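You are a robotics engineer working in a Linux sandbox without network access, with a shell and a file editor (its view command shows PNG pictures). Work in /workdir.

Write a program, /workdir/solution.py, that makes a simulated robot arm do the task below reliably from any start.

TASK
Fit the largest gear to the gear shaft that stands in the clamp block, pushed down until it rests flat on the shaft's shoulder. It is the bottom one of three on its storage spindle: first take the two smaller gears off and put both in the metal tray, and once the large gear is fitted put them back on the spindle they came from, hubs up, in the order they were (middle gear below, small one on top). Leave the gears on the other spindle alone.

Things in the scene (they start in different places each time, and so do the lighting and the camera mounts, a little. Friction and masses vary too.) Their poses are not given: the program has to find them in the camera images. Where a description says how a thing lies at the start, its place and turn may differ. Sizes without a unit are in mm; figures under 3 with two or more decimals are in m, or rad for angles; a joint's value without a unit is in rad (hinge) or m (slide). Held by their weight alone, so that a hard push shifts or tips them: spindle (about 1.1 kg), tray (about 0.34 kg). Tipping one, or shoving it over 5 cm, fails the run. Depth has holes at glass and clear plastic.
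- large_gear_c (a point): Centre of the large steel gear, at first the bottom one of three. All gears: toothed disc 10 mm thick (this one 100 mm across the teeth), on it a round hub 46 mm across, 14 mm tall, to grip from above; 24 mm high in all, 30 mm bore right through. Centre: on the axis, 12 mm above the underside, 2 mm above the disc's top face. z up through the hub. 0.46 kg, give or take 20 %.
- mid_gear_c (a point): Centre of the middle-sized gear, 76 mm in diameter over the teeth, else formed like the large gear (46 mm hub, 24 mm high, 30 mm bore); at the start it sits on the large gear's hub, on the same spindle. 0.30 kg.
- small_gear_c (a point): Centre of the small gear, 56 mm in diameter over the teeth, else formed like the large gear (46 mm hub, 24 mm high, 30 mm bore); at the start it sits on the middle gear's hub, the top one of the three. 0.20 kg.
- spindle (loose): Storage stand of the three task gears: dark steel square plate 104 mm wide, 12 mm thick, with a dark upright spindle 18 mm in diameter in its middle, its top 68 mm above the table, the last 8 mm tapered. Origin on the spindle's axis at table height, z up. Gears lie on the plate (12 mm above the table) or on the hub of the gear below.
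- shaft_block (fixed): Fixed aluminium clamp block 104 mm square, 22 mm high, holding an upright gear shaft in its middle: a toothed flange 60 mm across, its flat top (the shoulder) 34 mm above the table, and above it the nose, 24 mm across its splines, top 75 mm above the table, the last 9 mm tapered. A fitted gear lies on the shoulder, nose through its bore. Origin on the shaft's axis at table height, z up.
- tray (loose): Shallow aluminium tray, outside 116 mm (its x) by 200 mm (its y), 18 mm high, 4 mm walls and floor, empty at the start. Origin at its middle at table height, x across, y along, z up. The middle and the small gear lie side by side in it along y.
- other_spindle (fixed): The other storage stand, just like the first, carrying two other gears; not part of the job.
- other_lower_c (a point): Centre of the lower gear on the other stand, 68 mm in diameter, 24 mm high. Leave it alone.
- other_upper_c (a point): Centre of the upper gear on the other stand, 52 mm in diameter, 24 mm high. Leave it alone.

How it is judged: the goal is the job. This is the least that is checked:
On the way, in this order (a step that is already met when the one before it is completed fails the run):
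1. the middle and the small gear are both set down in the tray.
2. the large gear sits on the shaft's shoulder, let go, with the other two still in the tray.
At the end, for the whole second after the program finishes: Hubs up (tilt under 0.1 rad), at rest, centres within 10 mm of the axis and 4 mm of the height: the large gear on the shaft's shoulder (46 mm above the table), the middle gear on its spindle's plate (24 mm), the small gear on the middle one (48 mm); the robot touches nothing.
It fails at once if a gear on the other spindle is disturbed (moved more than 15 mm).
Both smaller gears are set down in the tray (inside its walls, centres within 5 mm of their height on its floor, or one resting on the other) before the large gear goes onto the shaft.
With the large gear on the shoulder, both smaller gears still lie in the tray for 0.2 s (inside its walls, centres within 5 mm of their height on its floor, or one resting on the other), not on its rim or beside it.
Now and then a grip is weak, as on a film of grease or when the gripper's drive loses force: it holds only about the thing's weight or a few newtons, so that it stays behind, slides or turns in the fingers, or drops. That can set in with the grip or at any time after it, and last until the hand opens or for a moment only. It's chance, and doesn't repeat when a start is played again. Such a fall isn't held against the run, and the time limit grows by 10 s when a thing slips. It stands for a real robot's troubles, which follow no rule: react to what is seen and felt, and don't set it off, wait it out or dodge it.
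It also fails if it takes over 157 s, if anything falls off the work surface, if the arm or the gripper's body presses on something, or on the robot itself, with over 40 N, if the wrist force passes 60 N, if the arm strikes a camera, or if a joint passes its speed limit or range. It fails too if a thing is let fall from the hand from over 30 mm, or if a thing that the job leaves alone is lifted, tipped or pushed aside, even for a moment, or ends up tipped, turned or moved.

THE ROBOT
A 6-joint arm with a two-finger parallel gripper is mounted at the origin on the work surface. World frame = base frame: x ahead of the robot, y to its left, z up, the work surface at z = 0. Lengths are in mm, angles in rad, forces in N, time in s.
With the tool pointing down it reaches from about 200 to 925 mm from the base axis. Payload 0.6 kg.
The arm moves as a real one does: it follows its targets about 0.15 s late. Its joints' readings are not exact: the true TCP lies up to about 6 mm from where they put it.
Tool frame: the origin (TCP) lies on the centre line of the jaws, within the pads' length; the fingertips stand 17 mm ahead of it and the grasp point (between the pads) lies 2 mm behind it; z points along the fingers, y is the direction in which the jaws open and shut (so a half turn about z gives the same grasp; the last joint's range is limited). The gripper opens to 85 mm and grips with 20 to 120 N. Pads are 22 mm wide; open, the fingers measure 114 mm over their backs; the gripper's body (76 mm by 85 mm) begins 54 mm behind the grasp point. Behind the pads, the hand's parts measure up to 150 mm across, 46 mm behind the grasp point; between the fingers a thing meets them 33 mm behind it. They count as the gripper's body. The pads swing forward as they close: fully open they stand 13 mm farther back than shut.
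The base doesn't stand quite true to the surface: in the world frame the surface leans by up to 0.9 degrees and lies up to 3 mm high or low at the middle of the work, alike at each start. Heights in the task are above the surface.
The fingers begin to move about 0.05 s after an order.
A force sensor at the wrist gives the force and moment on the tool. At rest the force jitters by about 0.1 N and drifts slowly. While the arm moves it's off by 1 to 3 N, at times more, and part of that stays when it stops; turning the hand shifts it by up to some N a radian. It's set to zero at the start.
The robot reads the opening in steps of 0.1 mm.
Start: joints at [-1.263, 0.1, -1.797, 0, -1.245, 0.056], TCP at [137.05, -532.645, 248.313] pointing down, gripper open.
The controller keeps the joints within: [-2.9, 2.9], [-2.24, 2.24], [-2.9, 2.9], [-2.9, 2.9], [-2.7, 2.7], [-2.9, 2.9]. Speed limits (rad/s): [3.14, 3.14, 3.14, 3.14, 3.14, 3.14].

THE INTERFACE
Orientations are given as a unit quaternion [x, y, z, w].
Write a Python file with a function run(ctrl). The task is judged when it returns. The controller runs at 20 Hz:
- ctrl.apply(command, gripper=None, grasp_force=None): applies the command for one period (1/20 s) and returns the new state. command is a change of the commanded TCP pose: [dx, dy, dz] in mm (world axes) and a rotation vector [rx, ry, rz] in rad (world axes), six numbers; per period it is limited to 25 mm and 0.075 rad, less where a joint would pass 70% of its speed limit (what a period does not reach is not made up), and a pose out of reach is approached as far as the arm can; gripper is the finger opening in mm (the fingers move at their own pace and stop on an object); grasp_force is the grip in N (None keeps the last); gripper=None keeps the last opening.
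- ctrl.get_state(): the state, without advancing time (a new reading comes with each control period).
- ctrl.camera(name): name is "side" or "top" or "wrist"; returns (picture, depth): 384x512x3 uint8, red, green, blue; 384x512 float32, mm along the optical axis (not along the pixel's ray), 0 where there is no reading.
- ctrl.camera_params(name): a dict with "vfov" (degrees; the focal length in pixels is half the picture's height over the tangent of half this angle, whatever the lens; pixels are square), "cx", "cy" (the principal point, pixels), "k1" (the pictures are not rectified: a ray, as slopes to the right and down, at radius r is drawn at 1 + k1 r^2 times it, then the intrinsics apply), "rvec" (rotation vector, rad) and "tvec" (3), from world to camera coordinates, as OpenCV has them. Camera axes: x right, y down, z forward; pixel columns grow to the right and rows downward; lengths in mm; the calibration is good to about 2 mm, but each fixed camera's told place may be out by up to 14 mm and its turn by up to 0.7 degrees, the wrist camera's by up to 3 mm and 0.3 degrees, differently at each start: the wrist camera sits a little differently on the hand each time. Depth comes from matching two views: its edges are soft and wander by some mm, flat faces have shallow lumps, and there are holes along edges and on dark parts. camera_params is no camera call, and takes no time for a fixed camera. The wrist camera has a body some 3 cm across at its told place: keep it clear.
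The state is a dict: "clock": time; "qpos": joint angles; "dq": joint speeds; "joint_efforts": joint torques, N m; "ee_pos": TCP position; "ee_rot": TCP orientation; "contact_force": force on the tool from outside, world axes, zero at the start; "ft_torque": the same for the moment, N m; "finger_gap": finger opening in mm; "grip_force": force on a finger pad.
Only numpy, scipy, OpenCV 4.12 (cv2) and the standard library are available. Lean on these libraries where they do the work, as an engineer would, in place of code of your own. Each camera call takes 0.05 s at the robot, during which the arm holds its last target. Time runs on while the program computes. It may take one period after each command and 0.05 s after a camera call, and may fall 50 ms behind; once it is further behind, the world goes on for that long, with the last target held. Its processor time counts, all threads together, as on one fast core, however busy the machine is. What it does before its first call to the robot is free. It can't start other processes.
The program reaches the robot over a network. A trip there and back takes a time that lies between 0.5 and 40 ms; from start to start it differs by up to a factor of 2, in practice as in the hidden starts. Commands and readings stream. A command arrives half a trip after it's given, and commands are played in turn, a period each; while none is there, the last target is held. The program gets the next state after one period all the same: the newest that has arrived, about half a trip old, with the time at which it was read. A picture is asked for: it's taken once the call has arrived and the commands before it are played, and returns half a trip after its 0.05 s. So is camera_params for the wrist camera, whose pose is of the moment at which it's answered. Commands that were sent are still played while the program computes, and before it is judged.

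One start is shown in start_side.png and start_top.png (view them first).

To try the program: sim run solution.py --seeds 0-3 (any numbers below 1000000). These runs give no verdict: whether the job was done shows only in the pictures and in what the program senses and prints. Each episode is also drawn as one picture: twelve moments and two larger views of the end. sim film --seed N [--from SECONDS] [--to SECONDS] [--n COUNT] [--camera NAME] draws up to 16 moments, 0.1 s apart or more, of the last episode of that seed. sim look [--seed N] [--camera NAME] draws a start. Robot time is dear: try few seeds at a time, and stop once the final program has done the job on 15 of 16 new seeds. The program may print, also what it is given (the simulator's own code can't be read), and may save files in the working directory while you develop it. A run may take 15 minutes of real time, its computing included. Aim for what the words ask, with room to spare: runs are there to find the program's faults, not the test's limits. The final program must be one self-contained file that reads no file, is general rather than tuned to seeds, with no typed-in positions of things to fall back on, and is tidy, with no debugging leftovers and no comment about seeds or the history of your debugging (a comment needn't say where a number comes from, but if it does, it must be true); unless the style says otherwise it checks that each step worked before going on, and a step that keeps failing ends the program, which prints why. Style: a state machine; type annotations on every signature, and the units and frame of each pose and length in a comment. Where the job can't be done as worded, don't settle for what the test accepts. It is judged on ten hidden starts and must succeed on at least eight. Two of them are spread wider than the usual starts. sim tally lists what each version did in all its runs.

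View /workdir/start_side.png

View /workdir/start_top.png

```bash
cd /workdir; ls -la; sim --help; sim run --help; sim film --help; sim look --help; nproc; python3 -V; python3 -c "import matplotlib"
```

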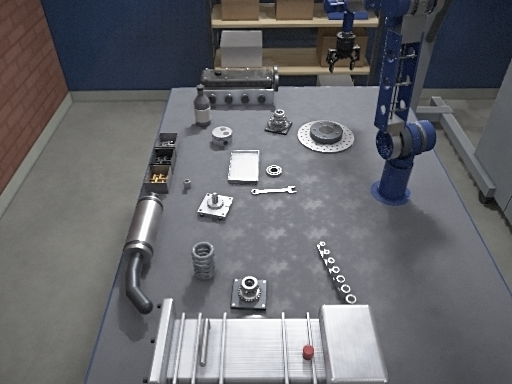

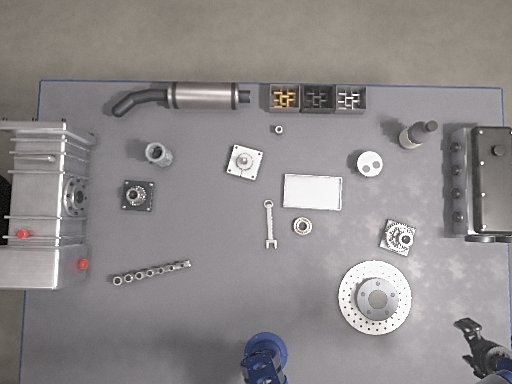

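```text
total 536
drwxr-xr-x  3 agent agent   4096 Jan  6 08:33 .
drwxr-xr-x 23 root  root    4096 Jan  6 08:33 ..
drwxr-xr-x  2 agent agent   4096 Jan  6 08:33 pics
-rw-r--r--  1 agent agent 271050 Jan  1  1970 start_side.png
-rw-r--r--  1 agent agent 258597 Jan  1  1970 start_top.png
usage: sim [-h] {run,look,film,tally} ...

positional arguments:
  {run,look,film,tally}

options:
  -h, --help            show this help message and exit
usage: sim run [-h] [--seeds SEEDS] [--film] program

positional arguments:
  program

options:
  -h, --help     show this help message and exit
  --seeds SEEDS
  --film
usage: sim film [-h] [--seed SEED] [--from START] [--to STOP] [--n N]
                [--camera CAMERA]

options:
  -h, --help       show this help message and exit
  --seed SEED
  --from START
  --to STOP
  --n N
  --camera CAMERA
usage: sim look [-h] [--seed SEED] [--camera CAMERA]

options:
  -h, --help       show this help message and exit
  --seed SEED
  --camera CAMERA
4
Python 3.13.15
Traceback (most recent call last):
  File "<string>", line 1, in <module>
    import matplotlib
ModuleNotFoundError: No module named 'matplotlib'
```

```bash
cd /workdir; for s in 1 2 3 4 5 6; do sim look --seed $s --camera top; done; sim look --seed 1 --camera wrist; ls pics; python3 -c "import cv2,scipy,numpy;print(cv2.__version__,scipy.__version__,numpy.__version__)"
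```

```text
picture: /workdir/pics/look_1.png
picture: /workdir/pics/look_2.png
picture: /workdir/pics/look_3.png
picture: /workdir/pics/look_4.png
picture: /workdir/pics/look_5.png
picture: /workdir/pics/look_6.png
picture: /workdir/pics/look_7.png
look_1.png
look_2.png
look_3.png
look_4.png
look_5.png
look_6.png
look_7.png
4.12.0 1.16.1 2.3.5
```

```bash
cd /workdir; python3 -c "
import cv2,numpy as np
a=[cv2.imread(f'pics/look_{i}.png') for i in range(1,8)]
print([x.shape for x in a])
cv2.imwrite('m.png',np.vstack([np.hstack(a[0:3]),np.hstack(a[3:6])]))"
```

View /workdir/m.png

View /workdir/pics/look_7.png

```text
[(384, 512, 3), (384, 512, 3), (384, 512, 3), (384, 512, 3), (384, 512, 3), (384, 512, 3), (384, 512, 3)]
```

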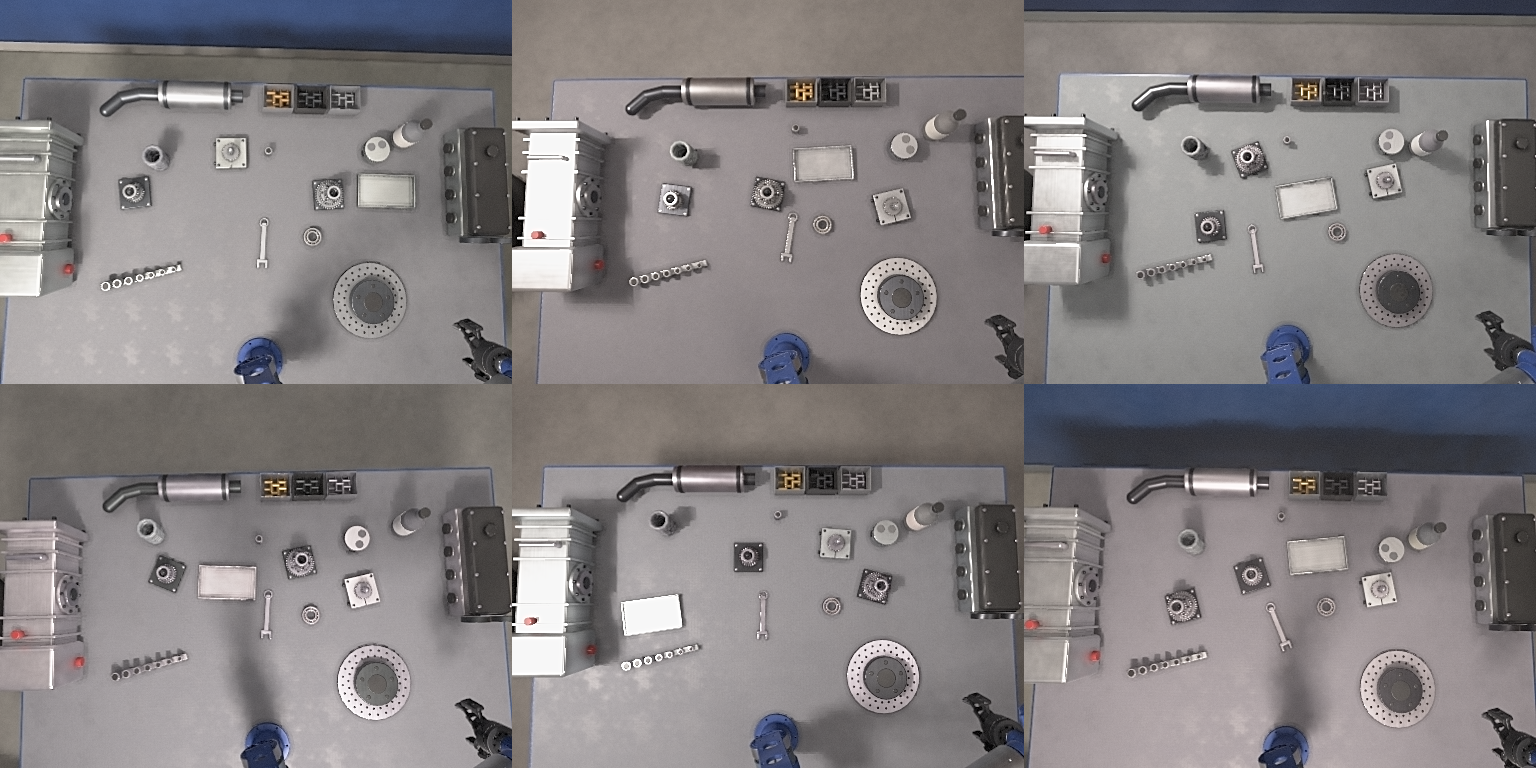

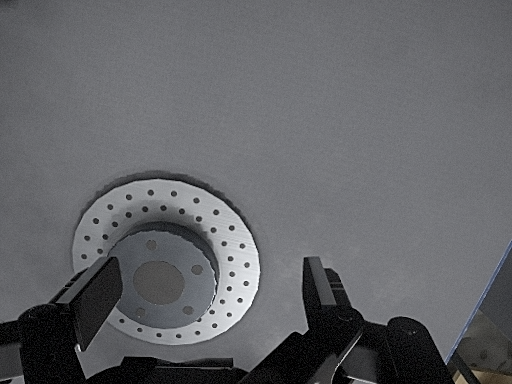

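```bash
cd /workdir; mkdir -p d; cat > probe.py <<'E'
import pickle,time,numpy as np,os
def run(ctrl):
    o={'s':ctrl.get_state()}
    for c in ('top','side','wrist'):
        o[c]=(*ctrl.camera(c),ctrl.camera_params(c))
    o['top2']=ctrl.camera('top')
    n=len([f for f in os.listdir('/workdir/d') if f.startswith('start')])
    pickle.dump(o,open(f'/workdir/d/start_{int(time.time()*1000)}.pkl','wb'))
    print(o['s']); 
    for c in ('top','side','wrist'): print(c,o[c][2])
E
time sim run probe.py --seeds 0-1; ls d
```

```text
seed 0: ran (1.52 s)
  peaks (forces smoothed over 0.04 s; joint_speed as a share of its limit): {'wrist_N': 0.03, 'joint_speed': 0.0}
  printed:
    {'clock': 0.0, 'qpos': array([-1.26260949e+00,  1.00313387e-01, -1.79708547e+00,  7.62464088e-05,
           -1.24475526e+00,  5.63549945e-02]), 'dq': array([ 0.00176139, -0.00075442, -0.00357266, -0.00151842, -0.00135573,
            0.00027998]), 'joint_efforts': array([-1.29428147e-01, -1.68831678e+01,  1.48287741e+01, -5.05642191e-01,
            1.85001869e-02,  1.40700538e-02]), 'ee_pos': array([ 137.0616247 , -532.63000912,  248.03491086]), 'ee_rot': array([ 7.90302051e-01, -6.12717380e-01, -2.10718447e-04, -1.88977290e-04]), 'contact_force': array([0., 0., 0.]), 'ft_torque': array([-8.73128462e-05, -1.22851964e-03,  7.43144307e-04]), 'grip_force': 0.0, 'finger_gap': 85.41}
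    top {'vfov': 57.42872117505962, 'cx': 255.73558674024017, 'cy': 193.71317986751006, 'k1': -0.007802117808785652, 'rvec': array([ 2.17485169, -2.16411448,  0.08768784]), 'tvec': array([  33.63991675,  551.08309925, 1178.32291523])}
    side {'vfov': 48.327972408447515, 'cx': 249.7462307490805, 'cy': 189.48476536248825, 'k1': -0.03153476254734362, 'rvec': array([ 0.06551743, -2.8502626 ,  1.26599916]), 'tvec': array([ 543.06924601,   36.15398126, 1587.64795205])}
    wrist {'vfov': 62.41242445293774, 'cx': 260.11869629021675, 'cy': 194.9189892838661, 'k1': -0.053145788187704886, 'rvec': array([-0.38428816,  3.04122923,  0.48307312]), 'tvec': array([-19.77582453, 483.04114374, 550.66097298])}
seed 1: ran (1.52 s)
  peaks (forces smoothed over 0.04 s; joint_speed as a share of its limit): {'wrist_N': 0.03, 'joint_speed': 0.0}
  printed:
    {'clock': 0.0, 'qpos': array([-1.26258855e+00,  1.00332579e-01, -1.79711467e+00,  5.54011168e-05,
           -1.24474935e+00,  5.64103867e-02]), 'dq': array([-0.00027832,  0.00068343, -0.00313763, -0.00041359,  0.00432013,
            0.00285362]), 'joint_efforts': array([ -0.12181104, -16.92922835,  14.84615895,  -0.50042578,
             0.05731526,   0.03272988]), 'ee_pos': array([ 137.06397393, -532.61802767,  248.01049702]), 'ee_rot': array([ 7.90293539e-01, -6.12728350e-01, -2.33819084e-04, -1.92885628e-04]), 'contact_force': array([0., 0., 0.]), 'ft_torque': array([0.01423924, 0.00949228, 0.0053655 ]), 'grip_force': 0.0, 'finger_gap': 85.41}
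    top {'vfov': 57.42872117505962, 'cx': 255.73558674024017, 'cy': 193.71317986751006, 'k1': -0.007802117808785652, 'rvec': array([ 2.19375768, -2.16096588,  0.11501021]), 'tvec': array([  27.74491391,  543.3738163 , 1153.67101438])}
    side {'vfov': 48.327972408447515, 'cx': 249.7462307490805, 'cy': 189.48476536248825, 'k1': -0.03153476254734362, 'rvec': array([ 0.02127661, -2.85478921,  1.28536173]), 'tvec': array([ 525.28313471,   41.29151603, 1594.01556995])}
    wrist {'vfov': 62.41242445293774, 'cx': 260.11869629021675, 'cy': 194.9189892838661, 'k1': -0.053145788187704886, 'rvec': array([-0.38428816,  3.04122923,  0.48307312]), 'tvec': array([-19.77703362, 483.04041343, 550.66333004])}
2 run
start_1799224530860.pkl
start_1799224532273.pkl

real	0m14.223s
user	0m0.051s
sys	0m0.012s
```

```bash
cd /workdir; cat > lib.py <<'E'
import numpy as np,cv2,pickle,glob
from scipy.spatial.transform import Rotation as Rot
def cam(p):
    f=192/np.tan(np.radians(p['vfov'])/2)
    K=np.array([[f,0,p['cx']],[0,f,p['cy']],[0,0,1]])
    R=cv2.Rodrigues(np.array(p['rvec']))[0]
    return K,np.array([p['k1'],0,0,0]),R,-R.T@p['tvec']
def cloud(d,p):
    K,D,R,C=cam(p)
    u,v=np.meshgrid(np.arange(512.),np.arange(384.))
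    n=cv2.undistortPoints(np.stack([u,v],-1).reshape(-1,1,2),K,D).reshape(384,512,2)
    P=np.dstack([n,np.ones((384,512))])*d[...,None]
    P=P@R+C
    P[d==0]=np.nan
    return P
def col(z,lo,hi):
    c=cv2.applyColorMap(np.clip(np.nan_to_num((z-lo)/(hi-lo))*255,0,255).astype('u1'),cv2.COLORMAP_TURBO)
    c[np.isnan(z)]=0
    return c
E
python3 -c "
from lib import *
rows=[]
for f in sorted(glob.glob('d/start*')):
    o=pickle.load(open(f,'rb'))
    for c in ('top','side','wrist'): print(c,cam(o[c][2])[3])
    R=Rot.from_quat(o['s']['ee_rot']).as_matrix()
    K,D,Rc,C=cam(o['wrist'][2]); print(R.T@(C-o['s']['ee_pos']), R.T@Rc.T)
    r=[]
    for c in ('top','side'):
        P=cloud(o[c][1],o[c][2]); r.append(cv2.resize(col(P[...,2],-20,100),None,fx=1.8,fy=1.8,interpolation=0))
    rows.append(np.hstack(r))
cv2.imwrite('m.png',np.vstack(rows))
"
```

View /workdir/m.png

```text
top [ 430.59454874   47.17253626 1199.72696074]
side [ 501.0750003  1174.70587636 1089.72608772]
wrist [ 137.07462776 -615.08409513  373.94033944]
[  79.79229479   20.53196815 -125.97859177] [[-5.45571505e-04 -9.51005936e-01 -3.09172139e-01]
 [ 9.99999403e-01 -2.26092831e-04 -1.06916346e-03]
 [ 9.46879198e-04 -3.09172537e-01  9.51005492e-01]]
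top [ 441.00125913   23.25398333 1224.02870087]
side [ 484.35690151 1178.07353836 1092.88538564]
wrist [ 137.07579232 -615.08375937  373.93787326]
[  79.78588947   20.52492682 -125.9488638 ] [[-5.73386882e-04 -9.50993159e-01 -3.09211387e-01]
 [ 9.99999408e-01 -2.59348744e-04 -1.05671290e-03]
 [ 9.24733154e-04 -3.09211810e-01  9.50992745e-01]]
```

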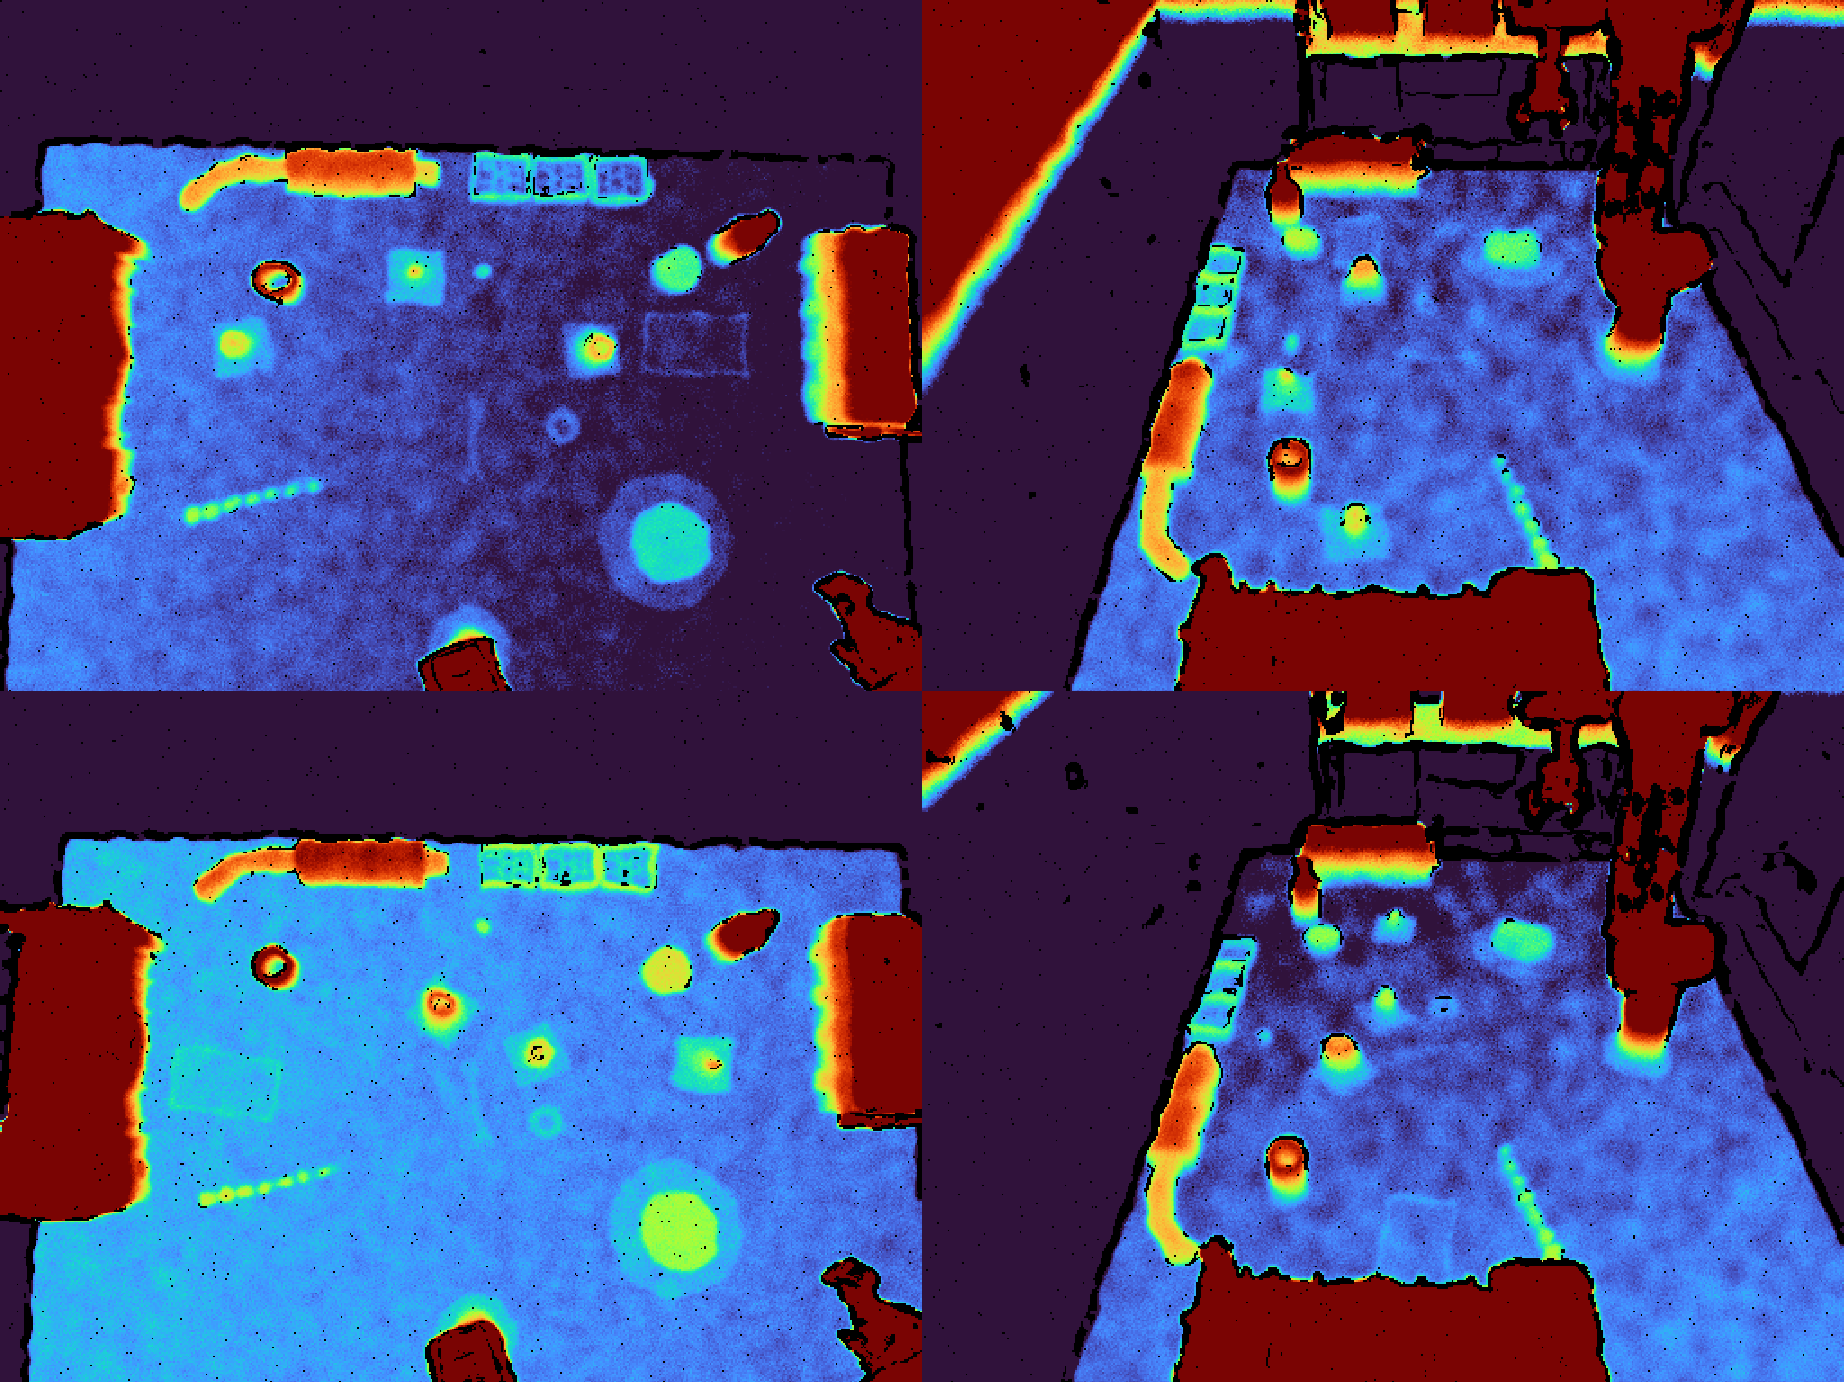

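```bash
cd /workdir; sed -i '/print/d;/for c in (.top.,.side.,.wrist.): *$/!b' probe.py; cat > probe.py <<'E'
import pickle,time,numpy as np,os
def run(ctrl):
    o={'s':ctrl.get_state()}
    for c in ('top',):
        o[c]=(*ctrl.camera(c),ctrl.camera_params(c))
    o['top2']=ctrl.camera('top')
    pickle.dump(o,open(f'/workdir/d/start_{int(time.time()*1e6)}.pkl','wb'))
E
sim run probe.py --seeds 2-11 | grep -c ran
cat > t1.py <<'E'
from lib import *
from scipy import ndimage as ni
def ortho(o):
    P=cloud(o['top'][1],o['top'][2]); rgb=o['top'][0]
    m=(P[...,0]>150)&(P[...,0]<850)&(abs(P[...,1])<600)&(abs(P[...,2])<40)
    Q=P[m][::5]; A=np.c_[Q[:,:2],np.ones(len(Q))]; w=np.ones(len(Q),bool)
    for t in (15,10,6,5,4,4):
        c=np.linalg.lstsq(A[w],Q[w,2],rcond=None)[0]; w=abs(A@c-Q[:,2])<t
    print(c,np.std((A@c-Q[:,2])[w]))
    h=P[...,2]-(P[...,0]*c[0]+P[...,1]*c[1]+c[2])
    ok=np.isfinite(h)
    i=((P[...,0][ok]-100)/4).round().astype(int); j=((P[...,1][ok]+650)/4).round().astype(int)
    k=(i>=0)&(i<200)&(j>=0)&(j<325)
    H=np.full((200,325),-99.); np.maximum.at(H,(i[k],j[k]),h[ok][k]); H[H==-99]=np.nan
    return H
r=[]
for f in sorted(glob.glob('d/start*')):
    o=pickle.load(open(f,'rb')); H=ortho(o); r.append(cv2.resize(col(H,-10,100)[::-1,::-1],None,fx=2,fy=2,interpolation=0))
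print(np.std((o['top'][1]-o['top2'][1])[(o['top'][1]>0)&(o['top2'][1]>0)]))
cv2.imwrite('m.png',np.vstack([np.hstack(r[i:i+3]) for i in range(0,12,3)]))
E
python3 t1.py
```

View /workdir/m.png

```text
10
[ 3.20510543e-03  1.82835573e-02 -1.53130563e+01] 2.0672098087350848
[4.32307290e-04 9.78522797e-03 2.76760729e+00] 2.0511988352223534
[1.87002925e-03 3.38574880e-04 6.37874860e+00] 2.045498140217297
[ 1.58248999e-03  1.20413192e-02 -1.45198283e+01] 2.0666003149434697
[ 4.19296497e-03  8.77121847e-03 -9.40610168e+00] 2.0585747575655793
[ 0.00750116  0.01197517 -1.10704953] 2.037702326938453
[ 7.78459353e-03  1.77671352e-03 -5.02544839e+00] 2.0388952717614375
[ 1.42725786e-02  8.20332295e-03 -9.99365665e+00] 2.051676432736326
[0.00484406 0.00667797 3.69958445] 2.0522593648754257
[ 6.19038963e-03  7.55147803e-03 -9.22203225e+00] 2.042748164463374
[-9.16014491e-05  1.91430339e-02 -4.76996794e+00] 2.059035926405839
[-1.74214560e-03  8.27369300e-03 -4.25596953e+00] 2.068735865270609
6.588837
```

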